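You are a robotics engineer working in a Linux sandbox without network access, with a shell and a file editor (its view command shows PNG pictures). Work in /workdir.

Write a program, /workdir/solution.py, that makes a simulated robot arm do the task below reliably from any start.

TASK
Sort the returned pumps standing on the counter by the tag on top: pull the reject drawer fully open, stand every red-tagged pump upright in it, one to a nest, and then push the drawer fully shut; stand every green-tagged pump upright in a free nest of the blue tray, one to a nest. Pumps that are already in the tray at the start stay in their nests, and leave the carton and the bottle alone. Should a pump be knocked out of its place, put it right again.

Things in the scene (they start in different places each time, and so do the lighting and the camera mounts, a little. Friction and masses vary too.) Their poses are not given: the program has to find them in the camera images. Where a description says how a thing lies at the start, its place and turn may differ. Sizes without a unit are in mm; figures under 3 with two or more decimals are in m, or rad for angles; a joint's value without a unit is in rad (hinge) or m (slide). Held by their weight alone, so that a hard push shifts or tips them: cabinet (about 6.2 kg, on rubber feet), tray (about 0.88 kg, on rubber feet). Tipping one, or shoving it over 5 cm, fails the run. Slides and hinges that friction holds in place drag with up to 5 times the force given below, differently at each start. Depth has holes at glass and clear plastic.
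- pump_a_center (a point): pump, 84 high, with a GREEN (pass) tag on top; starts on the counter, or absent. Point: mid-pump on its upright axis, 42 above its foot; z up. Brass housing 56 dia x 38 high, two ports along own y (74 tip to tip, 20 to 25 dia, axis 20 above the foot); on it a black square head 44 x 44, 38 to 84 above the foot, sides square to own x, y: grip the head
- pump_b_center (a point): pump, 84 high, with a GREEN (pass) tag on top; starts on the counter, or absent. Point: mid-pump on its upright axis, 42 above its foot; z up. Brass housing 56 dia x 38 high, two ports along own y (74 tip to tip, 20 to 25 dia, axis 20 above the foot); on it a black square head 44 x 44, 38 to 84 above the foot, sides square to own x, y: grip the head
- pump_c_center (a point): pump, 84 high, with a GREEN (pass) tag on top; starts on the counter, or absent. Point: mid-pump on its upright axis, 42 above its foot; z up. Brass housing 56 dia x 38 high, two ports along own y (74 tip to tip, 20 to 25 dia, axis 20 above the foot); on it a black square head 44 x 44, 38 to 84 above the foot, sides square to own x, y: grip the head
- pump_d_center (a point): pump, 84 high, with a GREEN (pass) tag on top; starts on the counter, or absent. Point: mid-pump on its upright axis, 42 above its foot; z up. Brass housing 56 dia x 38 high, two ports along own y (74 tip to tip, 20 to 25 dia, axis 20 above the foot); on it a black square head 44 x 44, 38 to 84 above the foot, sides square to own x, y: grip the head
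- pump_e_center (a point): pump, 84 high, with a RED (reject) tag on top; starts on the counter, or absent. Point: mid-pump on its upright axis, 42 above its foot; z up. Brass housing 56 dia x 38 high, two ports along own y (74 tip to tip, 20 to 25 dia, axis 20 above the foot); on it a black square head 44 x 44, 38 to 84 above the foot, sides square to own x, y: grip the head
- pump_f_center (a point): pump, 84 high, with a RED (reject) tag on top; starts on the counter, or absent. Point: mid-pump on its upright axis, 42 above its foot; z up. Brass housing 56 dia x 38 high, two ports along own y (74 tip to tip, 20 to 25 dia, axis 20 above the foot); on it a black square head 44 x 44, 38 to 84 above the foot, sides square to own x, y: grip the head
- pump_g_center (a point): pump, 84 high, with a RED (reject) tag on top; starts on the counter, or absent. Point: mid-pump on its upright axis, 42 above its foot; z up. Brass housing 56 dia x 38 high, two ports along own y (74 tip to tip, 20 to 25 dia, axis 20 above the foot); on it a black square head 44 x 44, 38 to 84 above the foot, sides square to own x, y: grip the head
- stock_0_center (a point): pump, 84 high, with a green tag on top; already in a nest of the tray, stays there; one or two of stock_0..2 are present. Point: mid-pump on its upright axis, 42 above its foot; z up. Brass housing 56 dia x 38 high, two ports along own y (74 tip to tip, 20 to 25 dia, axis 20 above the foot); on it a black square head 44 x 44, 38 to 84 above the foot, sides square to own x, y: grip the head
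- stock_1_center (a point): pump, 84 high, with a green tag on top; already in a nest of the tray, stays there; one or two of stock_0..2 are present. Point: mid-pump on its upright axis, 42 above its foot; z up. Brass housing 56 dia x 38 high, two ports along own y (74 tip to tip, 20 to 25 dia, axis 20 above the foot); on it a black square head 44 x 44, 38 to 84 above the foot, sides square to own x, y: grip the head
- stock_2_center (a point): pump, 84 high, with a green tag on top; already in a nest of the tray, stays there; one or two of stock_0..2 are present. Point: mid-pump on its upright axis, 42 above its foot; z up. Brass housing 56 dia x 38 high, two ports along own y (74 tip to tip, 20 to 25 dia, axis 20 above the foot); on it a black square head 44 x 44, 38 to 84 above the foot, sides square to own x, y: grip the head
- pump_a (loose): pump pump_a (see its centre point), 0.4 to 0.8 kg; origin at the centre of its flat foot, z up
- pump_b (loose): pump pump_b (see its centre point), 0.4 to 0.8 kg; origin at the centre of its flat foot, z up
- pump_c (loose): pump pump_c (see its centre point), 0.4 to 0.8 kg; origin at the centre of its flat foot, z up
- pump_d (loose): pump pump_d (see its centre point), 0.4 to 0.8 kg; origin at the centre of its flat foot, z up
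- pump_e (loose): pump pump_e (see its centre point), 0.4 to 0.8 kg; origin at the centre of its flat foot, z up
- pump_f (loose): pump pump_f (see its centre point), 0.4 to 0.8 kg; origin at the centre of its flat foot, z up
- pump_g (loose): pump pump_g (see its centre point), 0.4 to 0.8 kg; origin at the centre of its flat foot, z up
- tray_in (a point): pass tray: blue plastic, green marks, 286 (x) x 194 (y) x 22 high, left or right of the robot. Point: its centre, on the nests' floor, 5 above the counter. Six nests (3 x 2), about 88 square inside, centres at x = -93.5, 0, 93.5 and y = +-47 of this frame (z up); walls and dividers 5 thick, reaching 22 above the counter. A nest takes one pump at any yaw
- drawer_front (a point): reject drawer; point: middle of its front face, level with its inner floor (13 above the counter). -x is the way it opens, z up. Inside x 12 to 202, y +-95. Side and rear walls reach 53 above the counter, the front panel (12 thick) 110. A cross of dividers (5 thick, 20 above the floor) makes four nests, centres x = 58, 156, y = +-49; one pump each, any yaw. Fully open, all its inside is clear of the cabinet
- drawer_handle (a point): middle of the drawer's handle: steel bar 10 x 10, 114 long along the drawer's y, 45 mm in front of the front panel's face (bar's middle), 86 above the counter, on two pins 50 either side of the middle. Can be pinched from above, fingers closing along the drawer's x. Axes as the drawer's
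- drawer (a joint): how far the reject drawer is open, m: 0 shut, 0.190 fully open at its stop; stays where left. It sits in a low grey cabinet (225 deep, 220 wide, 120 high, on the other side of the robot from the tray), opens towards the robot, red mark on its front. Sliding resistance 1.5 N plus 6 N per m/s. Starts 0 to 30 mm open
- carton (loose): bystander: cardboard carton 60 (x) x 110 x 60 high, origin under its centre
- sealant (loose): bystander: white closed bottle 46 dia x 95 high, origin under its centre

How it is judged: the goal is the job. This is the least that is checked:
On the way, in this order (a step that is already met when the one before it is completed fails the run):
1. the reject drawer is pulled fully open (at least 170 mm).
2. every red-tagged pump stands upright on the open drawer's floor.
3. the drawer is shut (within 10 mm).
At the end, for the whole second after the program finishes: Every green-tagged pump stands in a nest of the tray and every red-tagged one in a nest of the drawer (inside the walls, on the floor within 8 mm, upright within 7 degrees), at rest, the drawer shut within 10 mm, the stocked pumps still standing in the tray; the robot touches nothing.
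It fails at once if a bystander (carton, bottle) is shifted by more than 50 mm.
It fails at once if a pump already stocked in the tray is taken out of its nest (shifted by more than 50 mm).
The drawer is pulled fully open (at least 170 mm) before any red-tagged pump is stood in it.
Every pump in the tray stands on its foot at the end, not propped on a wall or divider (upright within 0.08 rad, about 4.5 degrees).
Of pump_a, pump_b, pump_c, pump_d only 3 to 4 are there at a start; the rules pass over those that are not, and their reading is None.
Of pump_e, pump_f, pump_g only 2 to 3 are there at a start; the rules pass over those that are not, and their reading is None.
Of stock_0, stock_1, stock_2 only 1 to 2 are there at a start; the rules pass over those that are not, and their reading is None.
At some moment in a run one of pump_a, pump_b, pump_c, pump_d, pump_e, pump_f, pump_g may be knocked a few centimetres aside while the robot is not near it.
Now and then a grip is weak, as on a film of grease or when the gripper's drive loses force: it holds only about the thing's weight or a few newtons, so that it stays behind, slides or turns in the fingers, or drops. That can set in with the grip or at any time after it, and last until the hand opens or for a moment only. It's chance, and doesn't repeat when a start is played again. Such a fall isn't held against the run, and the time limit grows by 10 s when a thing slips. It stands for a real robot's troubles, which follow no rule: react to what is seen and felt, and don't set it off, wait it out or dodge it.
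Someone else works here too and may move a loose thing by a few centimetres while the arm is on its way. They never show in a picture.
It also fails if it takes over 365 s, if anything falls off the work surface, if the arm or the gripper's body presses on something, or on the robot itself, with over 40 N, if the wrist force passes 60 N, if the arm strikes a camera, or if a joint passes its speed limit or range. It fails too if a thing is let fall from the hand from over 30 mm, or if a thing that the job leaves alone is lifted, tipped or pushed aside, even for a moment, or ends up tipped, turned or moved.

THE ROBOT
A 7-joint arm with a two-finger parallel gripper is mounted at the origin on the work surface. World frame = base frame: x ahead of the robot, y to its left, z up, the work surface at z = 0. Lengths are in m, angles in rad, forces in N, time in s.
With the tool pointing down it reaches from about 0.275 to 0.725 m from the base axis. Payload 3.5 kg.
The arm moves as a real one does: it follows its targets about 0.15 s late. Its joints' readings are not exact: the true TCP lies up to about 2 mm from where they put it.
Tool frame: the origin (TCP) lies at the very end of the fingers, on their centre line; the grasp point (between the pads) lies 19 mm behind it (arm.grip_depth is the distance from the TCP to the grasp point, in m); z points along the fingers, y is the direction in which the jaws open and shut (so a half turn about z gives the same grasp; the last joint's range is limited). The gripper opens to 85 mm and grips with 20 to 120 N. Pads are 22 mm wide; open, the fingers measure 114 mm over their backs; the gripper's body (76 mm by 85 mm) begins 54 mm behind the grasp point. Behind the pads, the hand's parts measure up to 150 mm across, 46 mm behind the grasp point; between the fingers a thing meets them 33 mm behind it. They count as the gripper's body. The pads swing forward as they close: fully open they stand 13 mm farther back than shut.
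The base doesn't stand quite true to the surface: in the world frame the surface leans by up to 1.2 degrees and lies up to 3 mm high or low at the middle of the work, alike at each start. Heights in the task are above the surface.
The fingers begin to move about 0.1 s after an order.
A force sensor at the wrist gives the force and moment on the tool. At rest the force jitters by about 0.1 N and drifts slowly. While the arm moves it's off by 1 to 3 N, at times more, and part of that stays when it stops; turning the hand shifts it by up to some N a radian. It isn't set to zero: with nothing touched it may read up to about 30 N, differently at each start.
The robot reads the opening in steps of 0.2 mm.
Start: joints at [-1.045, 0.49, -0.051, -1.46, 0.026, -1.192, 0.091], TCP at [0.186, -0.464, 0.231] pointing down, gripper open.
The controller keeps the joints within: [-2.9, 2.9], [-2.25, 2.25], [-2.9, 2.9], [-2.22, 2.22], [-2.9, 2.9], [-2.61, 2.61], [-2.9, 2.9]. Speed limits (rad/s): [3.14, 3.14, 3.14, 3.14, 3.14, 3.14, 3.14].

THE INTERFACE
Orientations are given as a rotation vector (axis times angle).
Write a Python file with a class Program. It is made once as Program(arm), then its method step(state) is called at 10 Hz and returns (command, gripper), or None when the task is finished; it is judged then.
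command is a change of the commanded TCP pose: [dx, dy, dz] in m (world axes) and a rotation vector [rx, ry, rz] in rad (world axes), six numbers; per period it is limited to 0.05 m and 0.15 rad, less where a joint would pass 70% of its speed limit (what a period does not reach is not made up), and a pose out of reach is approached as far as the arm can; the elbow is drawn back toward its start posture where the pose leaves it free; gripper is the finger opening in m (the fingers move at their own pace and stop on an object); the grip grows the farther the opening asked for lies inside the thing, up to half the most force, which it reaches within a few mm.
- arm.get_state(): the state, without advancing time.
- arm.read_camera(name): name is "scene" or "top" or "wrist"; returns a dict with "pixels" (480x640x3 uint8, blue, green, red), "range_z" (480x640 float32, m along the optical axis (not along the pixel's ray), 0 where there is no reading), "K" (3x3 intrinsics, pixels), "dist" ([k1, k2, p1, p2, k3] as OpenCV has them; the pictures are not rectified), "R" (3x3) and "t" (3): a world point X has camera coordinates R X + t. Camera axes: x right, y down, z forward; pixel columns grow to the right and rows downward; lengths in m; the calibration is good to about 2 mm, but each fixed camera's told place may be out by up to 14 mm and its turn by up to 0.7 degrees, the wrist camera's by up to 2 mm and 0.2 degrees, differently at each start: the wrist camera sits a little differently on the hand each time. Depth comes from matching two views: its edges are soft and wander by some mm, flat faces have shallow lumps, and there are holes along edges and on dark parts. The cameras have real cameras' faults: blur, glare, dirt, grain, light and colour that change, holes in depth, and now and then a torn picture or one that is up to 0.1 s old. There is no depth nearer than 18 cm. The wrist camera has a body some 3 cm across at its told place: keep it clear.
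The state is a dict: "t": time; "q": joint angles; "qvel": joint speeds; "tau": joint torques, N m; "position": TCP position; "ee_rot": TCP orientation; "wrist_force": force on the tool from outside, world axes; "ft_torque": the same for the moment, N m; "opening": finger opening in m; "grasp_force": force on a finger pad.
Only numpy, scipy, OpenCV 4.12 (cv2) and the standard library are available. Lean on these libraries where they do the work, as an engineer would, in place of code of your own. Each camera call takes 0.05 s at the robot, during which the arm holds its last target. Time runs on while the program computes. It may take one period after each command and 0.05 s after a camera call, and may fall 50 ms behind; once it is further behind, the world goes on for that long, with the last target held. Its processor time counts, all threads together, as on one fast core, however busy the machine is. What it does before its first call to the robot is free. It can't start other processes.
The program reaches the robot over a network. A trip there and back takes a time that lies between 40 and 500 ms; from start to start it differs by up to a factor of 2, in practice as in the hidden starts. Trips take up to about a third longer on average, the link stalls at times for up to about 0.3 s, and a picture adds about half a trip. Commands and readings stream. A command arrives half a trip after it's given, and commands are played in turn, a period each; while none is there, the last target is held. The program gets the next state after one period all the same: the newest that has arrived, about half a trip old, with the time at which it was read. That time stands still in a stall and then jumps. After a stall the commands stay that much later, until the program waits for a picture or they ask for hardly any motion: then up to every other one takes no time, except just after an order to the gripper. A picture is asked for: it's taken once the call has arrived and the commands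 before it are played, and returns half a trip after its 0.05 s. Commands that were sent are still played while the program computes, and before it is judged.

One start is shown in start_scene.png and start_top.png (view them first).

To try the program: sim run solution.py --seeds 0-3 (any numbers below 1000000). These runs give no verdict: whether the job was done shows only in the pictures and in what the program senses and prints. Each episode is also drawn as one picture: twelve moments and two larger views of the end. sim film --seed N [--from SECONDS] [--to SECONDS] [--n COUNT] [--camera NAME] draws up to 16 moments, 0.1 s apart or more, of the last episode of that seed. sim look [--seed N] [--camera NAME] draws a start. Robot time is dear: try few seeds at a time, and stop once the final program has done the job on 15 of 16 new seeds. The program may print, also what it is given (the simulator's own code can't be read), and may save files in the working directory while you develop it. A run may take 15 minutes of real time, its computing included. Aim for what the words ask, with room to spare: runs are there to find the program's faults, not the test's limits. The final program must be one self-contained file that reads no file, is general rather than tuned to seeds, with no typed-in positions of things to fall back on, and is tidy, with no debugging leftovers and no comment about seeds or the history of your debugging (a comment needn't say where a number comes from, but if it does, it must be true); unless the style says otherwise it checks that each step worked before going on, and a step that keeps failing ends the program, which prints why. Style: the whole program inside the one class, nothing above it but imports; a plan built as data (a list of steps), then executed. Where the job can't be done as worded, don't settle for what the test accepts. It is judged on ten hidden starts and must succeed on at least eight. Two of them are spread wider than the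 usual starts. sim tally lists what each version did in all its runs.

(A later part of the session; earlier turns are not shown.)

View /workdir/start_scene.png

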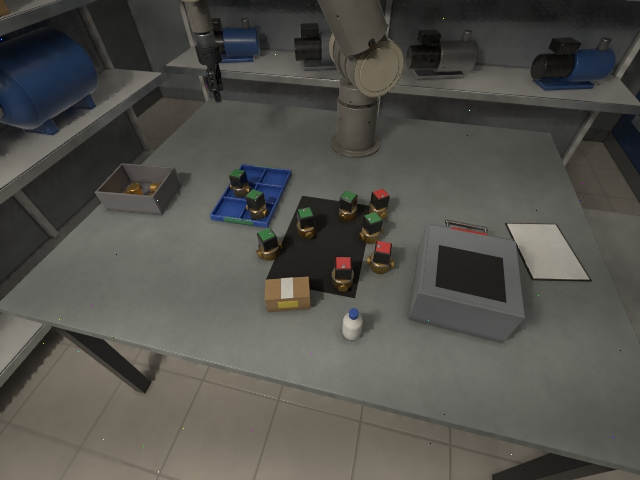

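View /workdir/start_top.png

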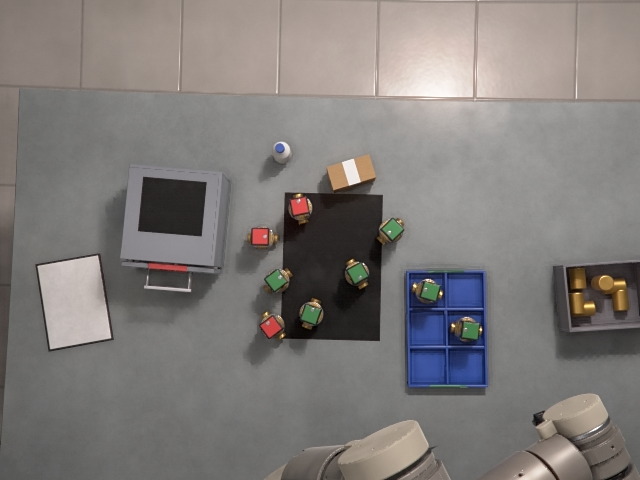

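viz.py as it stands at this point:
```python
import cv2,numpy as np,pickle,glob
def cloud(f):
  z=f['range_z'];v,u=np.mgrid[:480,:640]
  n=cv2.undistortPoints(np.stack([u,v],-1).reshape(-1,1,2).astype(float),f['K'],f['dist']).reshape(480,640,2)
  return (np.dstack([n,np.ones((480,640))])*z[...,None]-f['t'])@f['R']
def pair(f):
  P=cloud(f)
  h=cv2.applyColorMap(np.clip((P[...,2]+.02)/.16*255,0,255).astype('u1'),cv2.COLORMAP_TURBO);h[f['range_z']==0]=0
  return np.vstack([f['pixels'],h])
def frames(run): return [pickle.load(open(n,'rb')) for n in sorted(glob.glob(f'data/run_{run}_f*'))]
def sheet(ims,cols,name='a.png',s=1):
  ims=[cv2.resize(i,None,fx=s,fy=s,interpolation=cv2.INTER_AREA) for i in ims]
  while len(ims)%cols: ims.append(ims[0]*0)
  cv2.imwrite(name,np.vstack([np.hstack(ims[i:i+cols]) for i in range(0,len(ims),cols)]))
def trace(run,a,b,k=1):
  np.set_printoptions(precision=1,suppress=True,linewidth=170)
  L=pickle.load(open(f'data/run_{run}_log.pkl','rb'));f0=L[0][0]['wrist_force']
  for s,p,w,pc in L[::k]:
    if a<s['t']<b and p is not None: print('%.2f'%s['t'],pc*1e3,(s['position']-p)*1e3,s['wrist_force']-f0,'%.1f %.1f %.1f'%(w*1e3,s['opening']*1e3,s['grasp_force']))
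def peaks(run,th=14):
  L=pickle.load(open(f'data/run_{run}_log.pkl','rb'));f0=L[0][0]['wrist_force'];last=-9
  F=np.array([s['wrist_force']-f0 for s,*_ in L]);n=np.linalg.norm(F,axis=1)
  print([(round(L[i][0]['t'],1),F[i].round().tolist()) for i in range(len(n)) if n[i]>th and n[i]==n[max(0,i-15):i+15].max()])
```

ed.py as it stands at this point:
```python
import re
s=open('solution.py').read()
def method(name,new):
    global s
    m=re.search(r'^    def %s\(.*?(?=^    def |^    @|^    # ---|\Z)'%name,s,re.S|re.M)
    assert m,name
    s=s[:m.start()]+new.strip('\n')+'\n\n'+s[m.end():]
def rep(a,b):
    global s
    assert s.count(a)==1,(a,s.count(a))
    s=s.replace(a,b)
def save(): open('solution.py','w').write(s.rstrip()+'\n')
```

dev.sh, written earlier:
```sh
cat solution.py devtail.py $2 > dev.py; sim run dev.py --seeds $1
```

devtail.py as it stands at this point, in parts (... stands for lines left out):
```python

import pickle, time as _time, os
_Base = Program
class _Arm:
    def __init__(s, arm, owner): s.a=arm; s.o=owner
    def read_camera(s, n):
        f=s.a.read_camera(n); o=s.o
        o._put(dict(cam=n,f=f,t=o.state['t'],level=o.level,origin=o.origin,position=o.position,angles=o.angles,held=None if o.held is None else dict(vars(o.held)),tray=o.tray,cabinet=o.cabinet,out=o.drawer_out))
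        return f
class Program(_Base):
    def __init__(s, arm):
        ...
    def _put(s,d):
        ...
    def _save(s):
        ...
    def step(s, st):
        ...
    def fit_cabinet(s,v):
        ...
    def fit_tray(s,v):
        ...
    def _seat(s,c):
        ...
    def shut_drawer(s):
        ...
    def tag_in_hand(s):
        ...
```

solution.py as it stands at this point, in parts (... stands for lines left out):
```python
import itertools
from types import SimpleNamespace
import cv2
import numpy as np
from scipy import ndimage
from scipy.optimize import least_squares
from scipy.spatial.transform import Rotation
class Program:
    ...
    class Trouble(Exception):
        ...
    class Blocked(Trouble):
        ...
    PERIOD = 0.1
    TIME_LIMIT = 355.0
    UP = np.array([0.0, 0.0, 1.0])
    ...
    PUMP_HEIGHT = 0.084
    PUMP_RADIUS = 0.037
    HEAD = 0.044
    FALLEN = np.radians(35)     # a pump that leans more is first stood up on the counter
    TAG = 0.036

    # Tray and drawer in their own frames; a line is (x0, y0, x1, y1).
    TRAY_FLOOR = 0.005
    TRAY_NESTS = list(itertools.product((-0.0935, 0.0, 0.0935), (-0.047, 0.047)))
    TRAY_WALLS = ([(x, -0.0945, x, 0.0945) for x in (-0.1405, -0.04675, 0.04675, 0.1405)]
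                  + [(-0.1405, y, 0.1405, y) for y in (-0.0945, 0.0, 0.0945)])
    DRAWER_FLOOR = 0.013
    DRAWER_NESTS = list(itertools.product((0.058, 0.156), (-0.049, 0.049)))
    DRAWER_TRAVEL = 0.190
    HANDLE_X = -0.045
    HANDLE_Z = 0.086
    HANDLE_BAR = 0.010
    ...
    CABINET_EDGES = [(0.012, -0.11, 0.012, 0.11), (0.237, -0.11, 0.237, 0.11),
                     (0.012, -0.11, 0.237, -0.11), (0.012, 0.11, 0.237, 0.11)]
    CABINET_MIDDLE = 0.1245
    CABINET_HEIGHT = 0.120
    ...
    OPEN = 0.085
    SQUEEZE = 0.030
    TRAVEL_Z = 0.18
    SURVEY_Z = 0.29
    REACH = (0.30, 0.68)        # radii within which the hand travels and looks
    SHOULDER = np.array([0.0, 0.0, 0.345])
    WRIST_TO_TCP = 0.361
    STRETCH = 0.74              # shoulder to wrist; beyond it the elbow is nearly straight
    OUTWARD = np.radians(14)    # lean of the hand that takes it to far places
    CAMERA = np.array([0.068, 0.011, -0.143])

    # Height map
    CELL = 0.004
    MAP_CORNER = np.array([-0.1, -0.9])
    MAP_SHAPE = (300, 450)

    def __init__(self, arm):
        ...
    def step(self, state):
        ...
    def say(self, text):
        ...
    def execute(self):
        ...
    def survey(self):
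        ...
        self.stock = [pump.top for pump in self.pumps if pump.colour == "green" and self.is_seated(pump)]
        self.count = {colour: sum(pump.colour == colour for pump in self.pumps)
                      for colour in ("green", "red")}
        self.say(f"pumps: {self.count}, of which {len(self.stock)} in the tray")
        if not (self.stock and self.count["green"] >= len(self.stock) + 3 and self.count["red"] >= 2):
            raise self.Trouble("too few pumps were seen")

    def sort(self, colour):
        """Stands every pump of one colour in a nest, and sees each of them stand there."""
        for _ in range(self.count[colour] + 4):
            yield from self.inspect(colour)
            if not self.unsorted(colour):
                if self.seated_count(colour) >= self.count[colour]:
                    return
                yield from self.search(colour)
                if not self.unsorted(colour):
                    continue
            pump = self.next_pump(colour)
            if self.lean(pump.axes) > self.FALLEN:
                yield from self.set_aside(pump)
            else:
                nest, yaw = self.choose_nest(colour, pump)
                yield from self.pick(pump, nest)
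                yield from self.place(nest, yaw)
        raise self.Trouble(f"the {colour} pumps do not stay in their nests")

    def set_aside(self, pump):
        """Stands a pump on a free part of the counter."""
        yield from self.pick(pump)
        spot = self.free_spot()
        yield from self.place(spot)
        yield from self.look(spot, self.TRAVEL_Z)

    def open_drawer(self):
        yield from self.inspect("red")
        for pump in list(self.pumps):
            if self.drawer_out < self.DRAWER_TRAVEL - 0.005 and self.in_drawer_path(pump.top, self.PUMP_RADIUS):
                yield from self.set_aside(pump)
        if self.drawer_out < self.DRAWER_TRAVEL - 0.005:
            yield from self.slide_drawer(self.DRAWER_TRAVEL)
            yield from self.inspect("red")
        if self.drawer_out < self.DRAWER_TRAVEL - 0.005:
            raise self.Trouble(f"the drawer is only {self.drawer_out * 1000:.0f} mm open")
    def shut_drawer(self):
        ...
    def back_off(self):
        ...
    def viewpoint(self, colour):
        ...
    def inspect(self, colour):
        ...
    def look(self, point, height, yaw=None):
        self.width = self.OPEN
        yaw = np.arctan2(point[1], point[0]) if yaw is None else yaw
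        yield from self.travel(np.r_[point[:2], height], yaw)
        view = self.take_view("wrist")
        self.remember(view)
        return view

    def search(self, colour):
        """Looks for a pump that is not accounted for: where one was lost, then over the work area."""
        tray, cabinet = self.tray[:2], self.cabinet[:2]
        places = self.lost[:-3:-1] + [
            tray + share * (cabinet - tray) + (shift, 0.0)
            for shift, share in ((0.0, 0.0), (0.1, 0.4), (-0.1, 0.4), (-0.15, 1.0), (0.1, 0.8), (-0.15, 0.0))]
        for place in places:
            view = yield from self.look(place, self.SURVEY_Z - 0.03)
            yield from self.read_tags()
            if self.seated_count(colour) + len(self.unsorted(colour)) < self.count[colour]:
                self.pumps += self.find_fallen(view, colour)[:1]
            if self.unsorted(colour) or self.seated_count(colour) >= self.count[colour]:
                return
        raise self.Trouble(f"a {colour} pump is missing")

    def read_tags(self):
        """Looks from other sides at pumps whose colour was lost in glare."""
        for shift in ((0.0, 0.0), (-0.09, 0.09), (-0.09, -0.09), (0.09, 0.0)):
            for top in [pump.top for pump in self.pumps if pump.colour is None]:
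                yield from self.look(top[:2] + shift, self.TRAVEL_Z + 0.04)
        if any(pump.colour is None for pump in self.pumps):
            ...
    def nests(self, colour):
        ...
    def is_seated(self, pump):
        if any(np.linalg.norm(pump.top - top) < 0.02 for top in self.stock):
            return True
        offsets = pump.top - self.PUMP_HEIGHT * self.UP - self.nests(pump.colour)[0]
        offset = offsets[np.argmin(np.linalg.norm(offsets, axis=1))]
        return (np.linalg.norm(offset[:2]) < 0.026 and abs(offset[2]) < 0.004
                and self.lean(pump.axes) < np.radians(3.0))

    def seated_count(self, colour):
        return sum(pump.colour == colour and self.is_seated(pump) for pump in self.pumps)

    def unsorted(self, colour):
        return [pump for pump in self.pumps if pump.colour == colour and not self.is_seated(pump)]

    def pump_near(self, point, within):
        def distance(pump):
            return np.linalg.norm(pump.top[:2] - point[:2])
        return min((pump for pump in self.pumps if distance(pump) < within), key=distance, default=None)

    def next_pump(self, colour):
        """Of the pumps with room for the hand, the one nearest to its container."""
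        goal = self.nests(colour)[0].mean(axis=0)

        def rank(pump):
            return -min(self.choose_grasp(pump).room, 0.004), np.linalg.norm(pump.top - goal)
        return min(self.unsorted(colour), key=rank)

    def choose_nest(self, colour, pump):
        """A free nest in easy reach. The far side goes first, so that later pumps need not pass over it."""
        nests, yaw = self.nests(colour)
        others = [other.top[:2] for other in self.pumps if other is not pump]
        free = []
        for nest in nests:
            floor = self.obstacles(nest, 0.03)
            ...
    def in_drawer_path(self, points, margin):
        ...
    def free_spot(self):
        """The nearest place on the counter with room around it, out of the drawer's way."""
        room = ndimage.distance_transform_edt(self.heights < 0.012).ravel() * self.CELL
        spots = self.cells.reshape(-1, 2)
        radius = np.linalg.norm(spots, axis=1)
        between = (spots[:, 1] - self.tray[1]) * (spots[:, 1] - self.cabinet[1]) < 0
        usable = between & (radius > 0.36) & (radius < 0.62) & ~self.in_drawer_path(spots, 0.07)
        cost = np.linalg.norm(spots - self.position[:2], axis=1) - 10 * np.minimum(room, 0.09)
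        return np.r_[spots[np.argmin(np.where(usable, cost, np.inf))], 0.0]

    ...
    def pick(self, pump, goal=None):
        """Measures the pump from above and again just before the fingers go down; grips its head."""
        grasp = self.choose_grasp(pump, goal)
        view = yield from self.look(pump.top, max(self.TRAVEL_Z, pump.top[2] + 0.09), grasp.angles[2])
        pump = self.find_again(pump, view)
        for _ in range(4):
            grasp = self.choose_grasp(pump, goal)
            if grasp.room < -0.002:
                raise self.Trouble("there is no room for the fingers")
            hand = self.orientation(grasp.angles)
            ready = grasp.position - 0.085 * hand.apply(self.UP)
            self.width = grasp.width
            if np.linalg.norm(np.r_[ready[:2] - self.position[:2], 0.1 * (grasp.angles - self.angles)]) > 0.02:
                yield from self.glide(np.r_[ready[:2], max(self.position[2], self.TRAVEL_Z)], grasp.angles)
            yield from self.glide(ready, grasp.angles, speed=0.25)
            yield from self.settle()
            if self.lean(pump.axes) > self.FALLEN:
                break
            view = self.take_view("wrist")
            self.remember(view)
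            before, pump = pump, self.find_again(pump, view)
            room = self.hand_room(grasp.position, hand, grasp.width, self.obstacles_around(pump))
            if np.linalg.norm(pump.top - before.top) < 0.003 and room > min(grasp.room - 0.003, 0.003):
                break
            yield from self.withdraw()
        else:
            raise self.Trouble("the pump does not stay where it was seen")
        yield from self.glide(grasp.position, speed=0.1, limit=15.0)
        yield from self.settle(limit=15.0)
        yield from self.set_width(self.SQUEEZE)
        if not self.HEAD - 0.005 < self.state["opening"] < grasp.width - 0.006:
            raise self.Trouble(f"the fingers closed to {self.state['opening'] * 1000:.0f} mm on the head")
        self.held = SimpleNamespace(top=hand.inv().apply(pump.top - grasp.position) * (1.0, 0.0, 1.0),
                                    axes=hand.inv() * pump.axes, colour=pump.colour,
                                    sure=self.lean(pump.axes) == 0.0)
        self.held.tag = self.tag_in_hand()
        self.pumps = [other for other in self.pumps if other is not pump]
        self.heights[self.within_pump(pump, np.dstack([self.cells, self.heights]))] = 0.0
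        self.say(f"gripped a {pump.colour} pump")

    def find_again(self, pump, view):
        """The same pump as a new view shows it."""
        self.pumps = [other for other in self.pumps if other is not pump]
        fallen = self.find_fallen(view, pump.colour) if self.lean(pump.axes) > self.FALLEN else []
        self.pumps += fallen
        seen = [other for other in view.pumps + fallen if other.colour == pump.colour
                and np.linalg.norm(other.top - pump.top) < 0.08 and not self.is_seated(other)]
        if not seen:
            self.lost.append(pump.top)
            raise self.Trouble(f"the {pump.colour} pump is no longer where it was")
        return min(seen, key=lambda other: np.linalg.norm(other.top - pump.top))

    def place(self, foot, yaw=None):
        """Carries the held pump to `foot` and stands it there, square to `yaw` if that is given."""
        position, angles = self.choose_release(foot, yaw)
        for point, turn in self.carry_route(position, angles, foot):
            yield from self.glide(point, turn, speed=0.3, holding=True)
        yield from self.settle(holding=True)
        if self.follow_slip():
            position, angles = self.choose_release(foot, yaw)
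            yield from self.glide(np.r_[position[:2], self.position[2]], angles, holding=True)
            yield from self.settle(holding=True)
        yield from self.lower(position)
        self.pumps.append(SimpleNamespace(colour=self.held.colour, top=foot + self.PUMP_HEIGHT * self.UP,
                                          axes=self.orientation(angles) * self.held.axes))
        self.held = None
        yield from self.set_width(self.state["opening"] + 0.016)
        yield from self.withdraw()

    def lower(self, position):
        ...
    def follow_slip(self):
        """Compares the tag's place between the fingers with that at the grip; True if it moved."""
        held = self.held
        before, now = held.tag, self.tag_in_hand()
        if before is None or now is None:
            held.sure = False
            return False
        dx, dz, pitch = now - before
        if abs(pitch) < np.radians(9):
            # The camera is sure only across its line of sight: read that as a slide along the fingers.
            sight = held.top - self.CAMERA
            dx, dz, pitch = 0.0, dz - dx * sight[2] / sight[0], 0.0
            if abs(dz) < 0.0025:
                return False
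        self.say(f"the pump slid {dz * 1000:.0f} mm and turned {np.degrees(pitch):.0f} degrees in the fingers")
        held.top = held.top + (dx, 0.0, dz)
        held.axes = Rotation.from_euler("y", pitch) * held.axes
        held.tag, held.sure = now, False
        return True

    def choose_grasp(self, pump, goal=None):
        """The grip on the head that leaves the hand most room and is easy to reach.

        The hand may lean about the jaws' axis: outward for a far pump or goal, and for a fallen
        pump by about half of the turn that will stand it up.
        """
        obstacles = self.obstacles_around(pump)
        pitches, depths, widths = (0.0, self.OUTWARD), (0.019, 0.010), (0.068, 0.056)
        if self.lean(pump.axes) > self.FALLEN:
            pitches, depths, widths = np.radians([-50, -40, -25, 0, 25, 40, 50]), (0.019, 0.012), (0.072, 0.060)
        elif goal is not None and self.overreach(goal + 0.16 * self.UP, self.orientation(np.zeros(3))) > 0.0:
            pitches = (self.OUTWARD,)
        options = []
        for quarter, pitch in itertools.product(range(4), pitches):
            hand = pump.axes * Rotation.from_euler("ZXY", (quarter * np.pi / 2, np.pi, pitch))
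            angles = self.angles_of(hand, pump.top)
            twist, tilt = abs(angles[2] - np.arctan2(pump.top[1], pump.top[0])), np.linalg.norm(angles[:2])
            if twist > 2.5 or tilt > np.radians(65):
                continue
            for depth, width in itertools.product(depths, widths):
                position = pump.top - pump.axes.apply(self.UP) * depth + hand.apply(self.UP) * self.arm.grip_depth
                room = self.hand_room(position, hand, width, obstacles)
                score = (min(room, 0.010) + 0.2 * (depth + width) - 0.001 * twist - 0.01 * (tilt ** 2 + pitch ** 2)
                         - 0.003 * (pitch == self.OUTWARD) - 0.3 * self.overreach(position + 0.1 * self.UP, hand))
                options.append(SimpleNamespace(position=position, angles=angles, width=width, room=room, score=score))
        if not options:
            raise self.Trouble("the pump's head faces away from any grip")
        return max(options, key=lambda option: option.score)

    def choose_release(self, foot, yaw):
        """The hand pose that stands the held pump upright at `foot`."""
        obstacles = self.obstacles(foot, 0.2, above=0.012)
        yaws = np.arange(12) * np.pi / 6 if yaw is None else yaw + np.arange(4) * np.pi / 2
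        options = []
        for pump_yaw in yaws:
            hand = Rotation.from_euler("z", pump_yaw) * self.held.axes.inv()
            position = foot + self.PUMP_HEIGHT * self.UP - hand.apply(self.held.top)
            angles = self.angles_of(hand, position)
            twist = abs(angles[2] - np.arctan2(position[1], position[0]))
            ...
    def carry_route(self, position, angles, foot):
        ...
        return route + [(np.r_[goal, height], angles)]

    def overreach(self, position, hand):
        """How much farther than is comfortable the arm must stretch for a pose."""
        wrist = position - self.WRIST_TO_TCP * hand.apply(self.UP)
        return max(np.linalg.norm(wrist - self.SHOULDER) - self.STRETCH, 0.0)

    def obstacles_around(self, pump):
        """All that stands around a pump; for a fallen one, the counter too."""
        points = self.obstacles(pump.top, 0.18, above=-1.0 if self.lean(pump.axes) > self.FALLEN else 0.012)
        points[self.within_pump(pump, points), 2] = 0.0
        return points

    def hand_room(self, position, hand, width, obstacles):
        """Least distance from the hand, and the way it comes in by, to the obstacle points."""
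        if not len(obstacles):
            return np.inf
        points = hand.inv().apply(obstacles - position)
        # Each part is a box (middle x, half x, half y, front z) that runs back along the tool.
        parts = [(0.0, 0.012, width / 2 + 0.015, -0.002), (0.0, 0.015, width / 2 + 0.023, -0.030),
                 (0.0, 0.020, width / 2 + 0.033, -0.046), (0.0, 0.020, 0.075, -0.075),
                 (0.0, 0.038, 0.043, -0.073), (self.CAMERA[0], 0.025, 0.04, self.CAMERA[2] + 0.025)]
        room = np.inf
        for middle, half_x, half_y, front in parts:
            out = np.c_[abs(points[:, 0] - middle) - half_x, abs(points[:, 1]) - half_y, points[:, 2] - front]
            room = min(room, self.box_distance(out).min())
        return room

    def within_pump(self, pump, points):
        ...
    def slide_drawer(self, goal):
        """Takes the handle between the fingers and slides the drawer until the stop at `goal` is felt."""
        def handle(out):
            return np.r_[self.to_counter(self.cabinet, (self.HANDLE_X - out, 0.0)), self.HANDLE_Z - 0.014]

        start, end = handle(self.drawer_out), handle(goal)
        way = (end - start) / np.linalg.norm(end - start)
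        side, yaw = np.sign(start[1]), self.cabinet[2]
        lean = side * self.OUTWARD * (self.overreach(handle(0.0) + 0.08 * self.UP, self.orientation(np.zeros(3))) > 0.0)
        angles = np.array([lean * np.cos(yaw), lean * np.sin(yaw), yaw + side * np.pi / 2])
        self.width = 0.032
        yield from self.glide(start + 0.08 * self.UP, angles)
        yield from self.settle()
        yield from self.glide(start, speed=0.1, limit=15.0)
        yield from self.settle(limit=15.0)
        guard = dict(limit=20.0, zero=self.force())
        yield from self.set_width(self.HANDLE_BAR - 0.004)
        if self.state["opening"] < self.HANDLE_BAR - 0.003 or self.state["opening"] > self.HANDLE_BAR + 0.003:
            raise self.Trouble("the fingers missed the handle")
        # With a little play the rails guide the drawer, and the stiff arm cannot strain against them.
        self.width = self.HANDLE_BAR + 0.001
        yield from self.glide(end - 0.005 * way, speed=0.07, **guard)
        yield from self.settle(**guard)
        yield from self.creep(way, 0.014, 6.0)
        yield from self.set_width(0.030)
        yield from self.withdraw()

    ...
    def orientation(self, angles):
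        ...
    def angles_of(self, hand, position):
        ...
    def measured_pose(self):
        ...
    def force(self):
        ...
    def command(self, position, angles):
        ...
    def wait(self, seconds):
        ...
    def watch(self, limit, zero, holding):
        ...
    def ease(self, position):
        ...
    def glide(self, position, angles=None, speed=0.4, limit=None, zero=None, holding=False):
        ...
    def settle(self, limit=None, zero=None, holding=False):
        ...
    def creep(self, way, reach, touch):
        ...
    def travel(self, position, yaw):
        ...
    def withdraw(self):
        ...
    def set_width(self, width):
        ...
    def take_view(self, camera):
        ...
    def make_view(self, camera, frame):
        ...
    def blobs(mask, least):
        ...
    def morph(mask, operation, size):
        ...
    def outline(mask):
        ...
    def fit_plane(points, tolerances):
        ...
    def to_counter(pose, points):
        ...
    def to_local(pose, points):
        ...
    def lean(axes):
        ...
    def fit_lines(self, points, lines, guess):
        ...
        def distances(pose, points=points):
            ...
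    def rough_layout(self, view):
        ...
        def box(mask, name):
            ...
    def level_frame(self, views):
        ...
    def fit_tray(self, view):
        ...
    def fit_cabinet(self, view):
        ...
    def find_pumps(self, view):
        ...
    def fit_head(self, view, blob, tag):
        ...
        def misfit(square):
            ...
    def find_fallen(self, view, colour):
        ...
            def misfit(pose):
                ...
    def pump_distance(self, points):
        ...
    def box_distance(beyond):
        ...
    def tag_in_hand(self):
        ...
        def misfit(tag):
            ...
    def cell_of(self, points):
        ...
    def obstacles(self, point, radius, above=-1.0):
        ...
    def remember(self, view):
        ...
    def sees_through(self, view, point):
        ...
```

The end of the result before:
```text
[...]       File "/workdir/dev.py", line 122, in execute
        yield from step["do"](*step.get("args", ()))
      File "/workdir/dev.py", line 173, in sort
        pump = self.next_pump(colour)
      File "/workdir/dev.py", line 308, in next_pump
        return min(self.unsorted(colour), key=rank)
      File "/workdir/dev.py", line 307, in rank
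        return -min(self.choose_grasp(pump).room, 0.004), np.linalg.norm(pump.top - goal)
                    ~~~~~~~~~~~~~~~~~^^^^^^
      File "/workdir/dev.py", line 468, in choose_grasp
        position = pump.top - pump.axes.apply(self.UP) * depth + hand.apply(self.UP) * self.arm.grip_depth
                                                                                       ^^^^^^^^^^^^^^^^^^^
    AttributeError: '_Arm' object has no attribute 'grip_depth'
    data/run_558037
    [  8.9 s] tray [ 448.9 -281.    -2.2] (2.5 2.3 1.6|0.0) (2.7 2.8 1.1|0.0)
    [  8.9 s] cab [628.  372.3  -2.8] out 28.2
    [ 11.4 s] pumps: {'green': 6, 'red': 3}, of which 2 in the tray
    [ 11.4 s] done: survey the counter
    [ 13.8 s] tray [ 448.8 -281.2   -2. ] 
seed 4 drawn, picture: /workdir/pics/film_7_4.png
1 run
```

```bash
cd /workdir; sed -i 's/s.a=arm; s.o=owner/s.a=arm; s.o=owner; s.grip_depth=arm.grip_depth/; s/^VERB=1/VERB=0/' devtail.py; sh dev.sh 4 inj1.py
```

```text
seed 4: ran (100.27 s, 1.43 s of it while the program computed)
  peaks (forces smoothed over 0.04 s; joint_speed as a share of its limit): {'wrist_N': 13.34, 'joint_speed': 0.37}
  printed:
    data/run_558037
    [  9.0 s] tray [ 448.8 -281.    -2.3] (2.7 3.3 1.7|0.0) (2.3 2.9 1.0|0.0)
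    [  9.0 s] cab [627.9 372.5  -2.8] out 28.0
    [ 11.2 s] pumps: {'green': 6, 'red': 3}, of which 2 in the tray
    [ 11.2 s] done: survey the counter
    [ 13.6 s] tray [ 448.7 -281.3   -2. ] 
    [ 19.7 s] gripped a green pump
    [ 20.6 s] trouble (stand the green pumps in the tray): the pump slipped out of the fingers
    [ 23.1 s] tray [ 448.8 -281.2   -2.2] 
    [ 29.1 s] gripped a green pump
    [ 39.0 s] tray [ 448.7 -281.2   -2.2] (0.1 0.0 0.9|0.0)
    [ 45.4 s] gripped a green pump
    [ 48.4 s] trouble (stand the green pumps in the tray): the pump slipped out of the fingers
    [ 50.8 s] tray [ 448.6 -283.5   -2.1] (0.4 1.8 0.9|0.0)
    [ 57.1 s] gripped a green pump
    [ 68.6 s] tray [ 448.4 -283.3   -2.3] (0.5 1.7 1.0|0.0) (0.6 -0.9 1.2|0.0)
    [ 75.4 s] gripped a green pump
    [ 78.9 s] trouble (stand the green pumps in the tray): the pump slipped out of the fingers
    [ 81.2 s] tray [ 448.5 -283.6   -2.2] (0.4 1.8 0.9|0.0) (0.1 -0.1 1.2|0.0)
    [ 86.5 s] trouble (stand the green pumps in the tray): there is no room for the fingers
    [ 89.7 s] tray [ 448.4 -283.6   -2.3] (0.3 2.2 1.0|0.0) (0.5 -0.5 1.3|0.0)
    [ 92.6 s] trouble (stand the green pumps in the tray): there is no room for the fingers
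    [ 95.6 s] tray [ 448.5 -283.3   -2.2] (0.5 1.7 1.1|0.0) (0.5 -0.5 1.4|0.0)
    [ 98.5 s] trouble (stand the green pumps in the tray): there is no room for the fingers
    [ 98.9 s] giving up, cannot stand the green pumps in the tray: there is no room for the fingers
seed 4 drawn, picture: /workdir/pics/film_8_4.png
1 run
```

```bash
cd /workdir; python3 -c "
from viz import *
F=[d for d in frames(558037) if not d['held'] and (48<d['t']<58 or 79<d['t']<94)]
print([d['t'] for d in F])
sheet([pair(d['f']) for d in F][:8],4,s=.75)
"
```

View /workdir/a.png

```text
[50.775, 53.2, 54.4167, 81.25, 83.2083, 86.4917, 89.7083, 92.5833]
```

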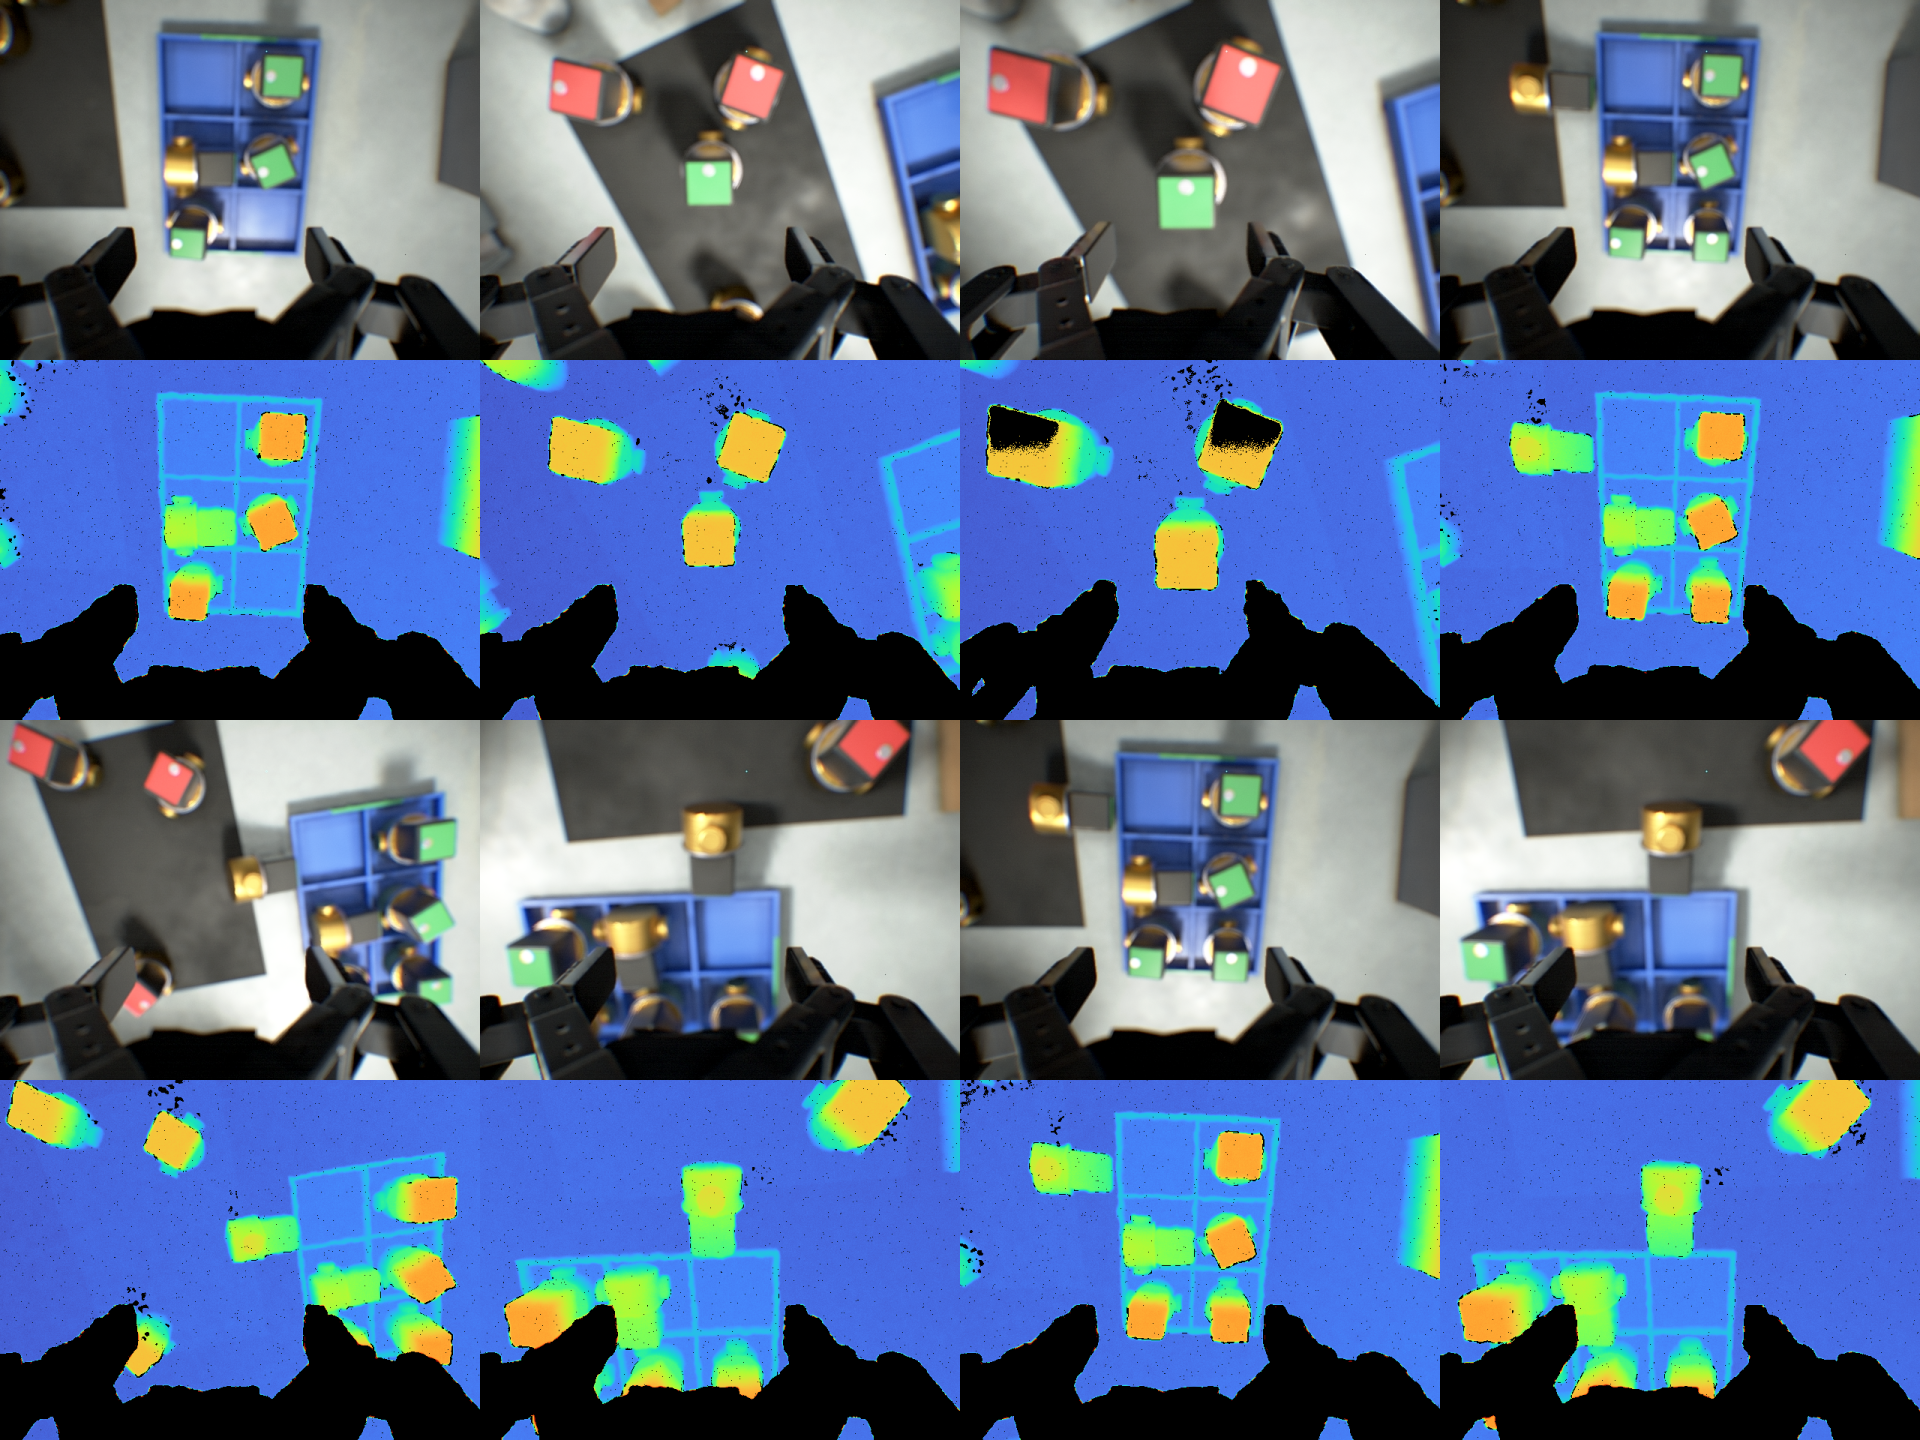

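```bash
cd /workdir; python3 - <<'E'
from ed import *
rep('''    STRETCH = 0.74              # shoulder to wrist; beyond it the elbow is nearly straight
''','''    STRETCH = (0.36, 0.74)      # shoulder to wrist, between a folded and a nearly straight elbow
''')
rep('''    OUTWARD = np.radians(14)    # lean of the hand that takes it to far places
''','''    OUTWARD = np.radians(14)    # lean of the hand that takes it to far places
    MOST_LEAN = np.radians(56)
''')
method('sort','''
    def sort(self, colour):
        """Stands every pump of one colour in a nest, and sees each of them stand there."""
        for _ in range(self.count[colour] + 6):
            yield from self.inspect(colour)
            if self.is_missing(colour):
                yield from self.search(colour)
            if not self.unsorted(colour):
                return
            pump = self.next_pump(colour)
            if self.is_fallen(pump):
                yield from self.set_aside(pump)
            else:
                nest, yaw = self.choose_nest(colour, pump)
                yield from self.pick(pump, nest)
                yield from self.place(nest, yaw)
        raise self.Trouble(f"the {colour} pumps do not stay in their nests")
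''')
method('set_aside','''
    def set_aside(self, pump):
        """Stands a pump on a free part of the counter; a hemmed-in fallen one is laid there first."""
        for _ in range(3):
            yield from self.pick(pump)
            pump = yield from self.place(self.free_spot())
            view = yield from self.look(pump.top, self.TRAVEL_Z)
            pump = self.find_again(pump, view)
            if not self.is_fallen(pump):
                return
        raise self.Trouble("the fallen pump cannot be stood up")
''')
method('search','''
    def search(self, colour):
        """Looks for a pump that is not accounted for: where one was lost, then over the work area."""
        tray, cabinet = self.tray[:2], self.cabinet[:2]
        places = self.lost[-1:] + [self.position] + [
            tray + share * (cabinet - tray) + (shift, 0.0)
            for shift, share in ((0.1, 0.4), (-0.1, 0.4), (0.0, 0.0), (-0.15, 1.0), (0.1, 0.8), (-0.15, 0.0))]
        for place in places:
            view = yield from self.look(place, self.SURVEY_Z - 0.03)
            yield from self.read_tags()
            if self.is_missing(colour):
                self.pumps += self.find_fallen(view, colour)
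            if not self.is_missing(colour):
                return
        raise self.Trouble(f"a {colour} pump is missing")
''')
rep('''    def seated_count(self''','''    def is_fallen(self, pump):
        return self.lean(pump.axes) > self.FALLEN

    def is_missing(self, colour):
        return sum(pump.colour == colour for pump in self.pumps) < self.count[colour]

    def seated_count(self''')
method('next_pump','''
    def next_pump(self, colour):
        """Of the pumps with room for the hand a fallen one, or else the one nearest to its container."""
        goal = self.nests(colour)[0].mean(axis=0)

        def rank(pump):
            room = self.choose_grasp(pump).room
            return room < 0.0, not self.is_fallen(pump), -min(room, 0.004), np.linalg.norm(pump.top - goal)
        return min(self.unsorted(colour), key=rank)
''')
rep('''np.minimum(room, 0.09)''','''np.minimum(room, 0.12)''')
rep('''(radius > 0.36) & (radius < 0.62)''','''(radius > 0.4) & (radius < 0.62) & (spots[:, 0] > 0.25)''')
rep('''            if self.lean(pump.axes) > self.FALLEN:
                break
''','''            if self.is_fallen(pump):
                break
''')
rep('''                                    sure=self.lean(pump.axes) == 0.0)
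        self.held.tag = self.tag_in_hand()
''','''                                    rest=Rotation.identity() if grasp.stands else pump.axes,
                                    sure=self.lean(pump.axes) == 0.0, tag=None)
        if not self.is_fallen(pump):
            self.held.tag = self.tag_in_hand()
''')
rep('''        fallen = self.find_fallen(view, pump.colour) if self.lean(pump.axes) > self.FALLEN else []
        self.pumps += fallen
        seen = [other for other in view.pumps + fallen if other.colour == pump.colour
                and np.linalg.norm(other.top - pump.top) < 0.08 and not self.is_seated(other)]
        if not seen:
''','''
        def alike(pumps):
            return [other for other in pumps if other.colour == pump.colour
                    and np.linalg.norm(other.top - pump.top) < 0.08 and not self.is_seated(other)]

        seen = [] if self.is_fallen(pump) else alike(view.pumps)
        if not seen:
            seen = alike(self.find_fallen(view, pump.colour))
            self.pumps += seen
        if not seen:
''')
method('place','''
    def place(self, spot, yaw=None):
        """Carries the held pump to `spot` and sets it down, square to `yaw` if that is given."""
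        release = self.choose_release(spot, yaw)
        for point, turn in self.carry_route(release.position, release.angles, spot):
            yield from self.glide(point, turn, speed=0.25, holding=True)
        yield from self.settle(holding=True)
        if self.follow_slip():
            release = self.choose_release(spot, yaw)
            yield from self.glide(np.r_[release.position[:2], self.position[2]], release.angles, holding=True)
            yield from self.settle(holding=True)
        yield from self.lower(release.position)
        self.pumps.append(release.pump)
        self.held = None
        yield from self.set_width(self.state["opening"] + 0.016)
        yield from self.withdraw()
        return release.pump
''')
rep('''        before, now = held.tag, self.tag_in_hand()
        if before is None or now is None:
            held.sure = False
            return False
        dx, dz, pitch = now - before
''','''        now = None if held.tag is None else self.tag_in_hand()
        if now is None:
            held.sure = False
            return False
        dx, dz, pitch = now - held.tag
''')
method('choose_grasp','''
    def choose_grasp(self, pump, goal=None):
        """The grip on the head that leaves the hand most room and is easy to reach.

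        The hand may be pitched about the jaws' axis: outward for a far pump or goal, and for a
        fallen pump by about half of the turn that stands it up or, failing that, to come from above.
        """
        obstacles = self.obstacles_around(pump)
        # A seat is how far under the top, and how far behind the TCP, the hand's axis crosses the pump's.
        deepest = self.arm.grip_depth
        pitches, seats, widths = (0.0, self.OUTWARD), ((0.019, deepest), (0.010, deepest)), (0.068, 0.056)
        if self.is_fallen(pump):
            pitches = np.radians([-105, -90, -75, -55, -45, -25, 0, 25, 45, 55, 75, 90, 105])
            seats = ((0.022, 0.012), (0.022, 0.004), (0.026, -0.003))
        elif goal is not None and self.is_far(goal + 0.16 * self.UP):
            pitches = (self.OUTWARD,)
        options = []
        for quarter, pitch in itertools.product(range(4), pitches):
            hand = pump.axes * Rotation.from_euler("ZXY", (quarter * np.pi / 2, np.pi, pitch))
            if hand.apply(self.UP)[2] > -np.cos(self.MOST_LEAN):
                continue
            angles = self.angles_of(hand, pump.top)
            stands = abs(pitch) < self.MOST_LEAN
            for (depth, behind), width in itertools.product(seats, widths):
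                position = pump.top - pump.axes.apply(self.UP) * depth + hand.apply(self.UP) * behind
                room = self.hand_room(position, hand, width, obstacles)
                score = (min(room, 0.008) + 0.2 * (depth + behind + width) + 0.02 * (stands and room > 0.002)
                         - 0.003 * (pitch == self.OUTWARD) - self.awkwardness(position, angles))
                options.append(SimpleNamespace(position=position, angles=angles, width=width, room=room,
                                               stands=stands, score=score))
        if not options:
            raise self.Trouble("the pump's head faces away from any grip")
        return max(options, key=lambda option: option.score)
''')
method('choose_release','''
    def choose_release(self, spot, yaw):
        """The hand pose that sets the held pump down at `spot`, and the pump as it will then be."""
        held = self.held
        obstacles = self.obstacles(spot, 0.25, above=0.012)
        yaws = np.arange(12) * np.pi / 6 if yaw is None else yaw + np.arange(4) * np.pi / 2
        options = []
        for pump_yaw in yaws:
            axes = Rotation.from_euler("z", pump_yaw) * held.rest
            axis = axes.apply(self.UP)
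            top = spot + np.r_[axis[:2] * self.PUMP_HEIGHT / 2, self.resting_height(axes)]
            hand = axes * held.axes.inv()
            position = top - hand.apply(held.top)
            angles = self.angles_of(hand, position)
            room = self.hand_room(position, hand, self.HEAD + 0.016, obstacles)
            score = min(room, 0.012) - 0.001 * abs(angles[2] - self.angles[2]) - self.awkwardness(position, angles)
            pump = SimpleNamespace(colour=held.colour, top=top, axes=axes)
            if self.is_fallen(pump):
                # Leave the way free for the slanted hand that will stand it up.
                slanted = self.orientation(np.r_[np.cross(self.UP, axis)[:2] * np.pi / 4,
                                                 np.arctan2(-axis[1], -axis[0])])
                score += min(self.hand_room(top, slanted, self.OPEN, obstacles), 0.02)
                score -= self.awkwardness(top, self.angles_of(slanted, top))
            options.append(SimpleNamespace(position=position, angles=angles, pump=pump, score=score))
        return max(options, key=lambda option: option.score)

    def resting_height(self, axes):
        """How high the middle of a pump's top is when the pump, turned so, touches the ground."""
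        x, y, z = axes.inv().apply(self.UP)
        head = self.HEAD / 2 * (abs(x) + abs(y)) + max(0.0, 0.046 * z)
        housing = 0.028 * np.hypot(x, y) + max(0.046 * z, self.PUMP_HEIGHT * z)
        ports = self.PUMP_RADIUS * abs(y) + 0.011 * np.hypot(x, z) + 0.064 * z
        return max(head, housing, ports)
''')
method('overreach','''
    def is_far(self, position):
        """Whether a hand that points straight down can hardly get to a place."""
        return np.linalg.norm(position + self.WRIST_TO_TCP * self.UP - self.SHOULDER) > self.STRETCH[1]

    def awkwardness(self, position, angles):
        """A penalty, in metres of room, for a twisted or leaning hand and a stretched or folded arm."""
        wrist = position - self.WRIST_TO_TCP * self.orientation(angles).apply(self.UP) - self.SHOULDER
        stretch = np.linalg.norm([wrist, wrist + 0.11 * self.UP], axis=1)
        strain = abs(stretch - np.clip(stretch, *self.STRETCH)).max()
        twist = abs(angles[2] - np.arctan2(position[1], position[0]))
        return 0.3 * strain + 0.001 * twist + 1.0 * (twist > 2.3) + 0.005 * (angles[0] ** 2 + angles[1] ** 2)
''')
method('obstacles_around','''
    def obstacles_around(self, pump):
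        """All that stands around a pump; for a fallen one also the ground and the tray's walls under it."""
        if not self.is_fallen(pump):
            points = self.obstacles(pump.top, 0.18, above=0.012)
            return points[~self.within_pump(pump, points)]
        points = self.obstacles(pump.top, 0.25)
        own = self.pump_distance((points - pump.top) @ pump.axes.as_matrix() + self.PUMP_HEIGHT * self.UP) < 0.008
        points[own, 2] = 0.0
        points = points[(points[:, 2] > 0.012) | (np.linalg.norm(points - pump.top, axis=1) < 0.08)]
        walls = np.concatenate([np.linspace(line[:2], line[2:], 60) for line in self.TRAY_WALLS])
        return np.r_[points, np.c_[self.to_counter(self.tray, walls), np.full(len(walls), self.TRAY_HEIGHT)]]
''')
rep('''    TRAY_FLOOR = 0.005
''','''    TRAY_FLOOR = 0.005
    TRAY_HEIGHT = 0.022
''')
rep('''(self.CAMERA[0], 0.025, 0.04, self.CAMERA[2] + 0.025)]''','''(self.CAMERA[0], 0.025, 0.04, self.CAMERA[2] + 0.025),
                 (0.0, 0.06, 0.06, -0.16)]''')
rep('''(self.overreach(handle(0.0) + 0.08 * self.UP, self.orientation(np.zeros(3))) > 0.0)''','''self.is_far(handle(0.0) + 0.08 * self.UP)''')
save()
E
cat > off4.py <<'E'
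from viz import *
import solution,time,sys
from types import SimpleNamespace as NS
from scipy.spatial.transform import Rotation as Ro
np.set_printoptions(precision=2,suppress=True,linewidth=170)
p=solution.Program(NS(grip_depth=.0187))
F=[d for d in frames(sys.argv[1]) if d['t']<float(sys.argv[3])]
for d in F[1:]:
    if d['held']: continue
    p.level,p.origin=F[-1]['level'],F[-1]['origin'];p.tray=F[-1]['tray'];p.cabinet=F[-1]['cabinet'];p.position=d['position'];p.angles=d['angles']
    v=p.make_view('wrist',d['f']);p.remember(v)
    if d['t']>float(sys.argv[2]):
      t=time.time();fl=p.find_fallen(v,'x');print(d['t'],len(fl),time.time()-t)
      for q in fl:
        t=time.time();g=p.choose_grasp(q)
        print('   ',q.top*1e3,q.axes.apply([0,0,1]),p.resting_height(q.axes).round(4),'room %.1f'%(g.room*1e3),g.stands,g.width,g.position*1e3,np.degrees(g.angles),round(time.time()-t,2))
        h=p.orientation(g.angles);p.held=NS(top=h.inv().apply(q.top-g.position),axes=h.inv()*q.axes,rest=Ro.identity() if g.stands else q.axes,colour='x')
        sp=p.free_spot();r=p.choose_release(sp,None);print('       ',sp,r.position,np.degrees(r.angles),r.pump.axes.apply([0,0,1]),r.score)
E
python3 off4.py 558037 80 99
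```

```text
81.25 2 0.5275609493255615
    [ 527.04 -182.36   20.91] [-0.04 -0.96 -0.26] 0.022 room 13.9 False 0.068 [ 528.07 -161.14   14.6 ] [ -0.    -0.22 -92.71] 0.14
        [ 0.41 -0.09  0.  ] [ 0.4  -0.1   0.02] [  -0.12   -0.19 -122.71] [-0.52 -0.81 -0.26] -0.014455320343903181
    [ 436.26 -280.82   26.93] [-0.03 -0.99 -0.12] 0.0225 room -2.6 False 0.068 [ 436.94 -256.11   32.73] [ 21.66  -0.35 -91.56] 0.1
        [ 0.41 -0.09  0.  ] [ 0.41 -0.07  0.03] [-18.59  11.13  58.44] [ 0.52  0.85 -0.12] -0.015590143362299615
83.2083 2 0.23755145072937012
    [ 525.09 -183.28   21.02] [-0.07 -0.96 -0.26] 0.0218 room 13.8 False 0.068 [ 526.67 -162.07   14.77] [  0.18   0.18 -94.32] 0.09
        [0.57 0.1  0.  ] [0.56 0.12 0.02] [ -0.07  -0.25 115.68] [-0.42  0.87 -0.26] 0.023731312082124215
    [ 437.67 -282.17   27.26] [-0.01 -0.99 -0.12] 0.0225 room -0.2 False 0.056 [ 437.91 -259.85   25.84] [  6.66  -0.43 -90.58] 0.1
        [0.57 0.1  0.  ] [0.57 0.08 0.02] [  6.66  -0.43 -90.58] [-0.01 -0.99 -0.12] 0.018640786569585226
86.4917 2 0.2279043197631836
    [ 527.94 -184.27   21.21] [-0.04 -0.97 -0.26] 0.0222 room 13.1 False 0.068 [ 528.86 -163.06   14.85] [ -0.16   0.2  -92.54] 0.09
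        [0.57 0.1  0.  ] [0.56 0.12 0.02] [  0.24  -0.1  117.46] [-0.44  0.86 -0.26] 0.024708034012994637
    [ 437.62 -282.68   27.25] [-0.02 -0.99 -0.12] 0.0223 room 0.0 False 0.056 [ 438.03 -260.36   25.92] [  6.89  -0.26 -91.06] 0.09
        [0.57 0.1  0.  ] [0.56 0.12 0.02] [ -6.1   -3.22 118.94] [-0.48  0.87 -0.12] 0.021149966052781778
89.7083 2 0.2603108882904053
    [ 523.26 -182.01   20.94] [-0.1  -0.96 -0.26] 0.022 room 12.0 False 0.068 [ 525.48 -160.87   14.64] [  0.05   0.31 -96.1 ] 0.09
        [ 0.41 -0.09  0.  ] [ 0.41 -0.1   0.02] [ -0.11   0.29 -66.1 ] [ 0.39 -0.88 -0.26] -0.005182418254498394
    [ 435.47 -281.28   26.92] [-0.04 -0.99 -0.12] 0.0225 room -3.4 False 0.056 [ 436.2  -261.19   17.59] [ -8.35   0.69 -92.22] 0.1
        [ 0.41 -0.09  0.  ] [ 0.42 -0.07  0.01] [ 6.89 -4.77 57.78] [ 0.53  0.84 -0.12] -0.015128601963218266
92.5833 2 0.27515292167663574
    [ 528.01 -184.37   21.04] [-0.04 -0.97 -0.26] 0.022 room 13.0 False 0.068 [ 528.99 -163.14   14.73] [ -0.03  -0.42 -92.5 ] 0.09
        [0.57 0.1  0.  ] [0.56 0.12 0.02] [ -0.18   0.38 117.5 ] [-0.45  0.86 -0.26] 0.02431357217942145
    [ 437.85 -282.93   27.29] [-0.01 -0.99 -0.12] 0.0224 room -3.2 False 0.068 [ 438.2  -259.67   17.97] [  6.78  -0.47 -90.69] 0.1
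        [0.57 0.1  0.  ] [0.56 0.12 0.01] [ -6.1   -2.98 119.31] [-0.49  0.87 -0.12] 0.02034079830997074
95.625 2 0.42203354835510254
    [ 526.87 -182.46   20.82] [-0.05 -0.96 -0.26] 0.0219 room 14.5 False 0.068 [ 527.91 -161.21   14.57] [  0.15  -0.01 -92.79] 0.13
        [ 0.41 -0.09  0.  ] [ 0.4  -0.1   0.02] [   0.13   -0.09 -122.79] [-0.52 -0.81 -0.26] -0.014821503104263426
    [ 436.36 -281.22   26.76] [-0.02 -0.99 -0.12] 0.0222 room -5.0 False 0.068 [ 436.85 -257.93   17.5 ] [  6.94  -0.21 -91.18] 0.13
        [ 0.41 -0.09  0.  ] [ 0.42 -0.07  0.01] [-5.9   3.65 58.82] [ 0.51  0.85 -0.12] -0.01515404929863131
98.4833 2 0.41698598861694336
    [ 523.95 -184.1    21.16] [-0.1  -0.96 -0.26] 0.0222 room 11.5 False 0.068 [ 526.15 -162.98   14.79] [ -0.12   0.36 -96.05] 0.1
        [0.57 0.1  0.  ] [0.56 0.12 0.02] [  0.29  -0.25 113.95] [-0.39  0.88 -0.26] 0.025480182874736447
    [ 436.87 -282.84   27.46] [-0.03 -0.99 -0.12] 0.0225 room -4.2 False 0.068 [ 437.43 -259.6    18.1 ] [  6.69   0.39 -91.66] 0.09
        [0.57 0.1  0.  ] [0.56 0.12 0.01] [ -5.6   -3.68 118.34] [-0.47  0.87 -0.12] 0.022592497076156546
```

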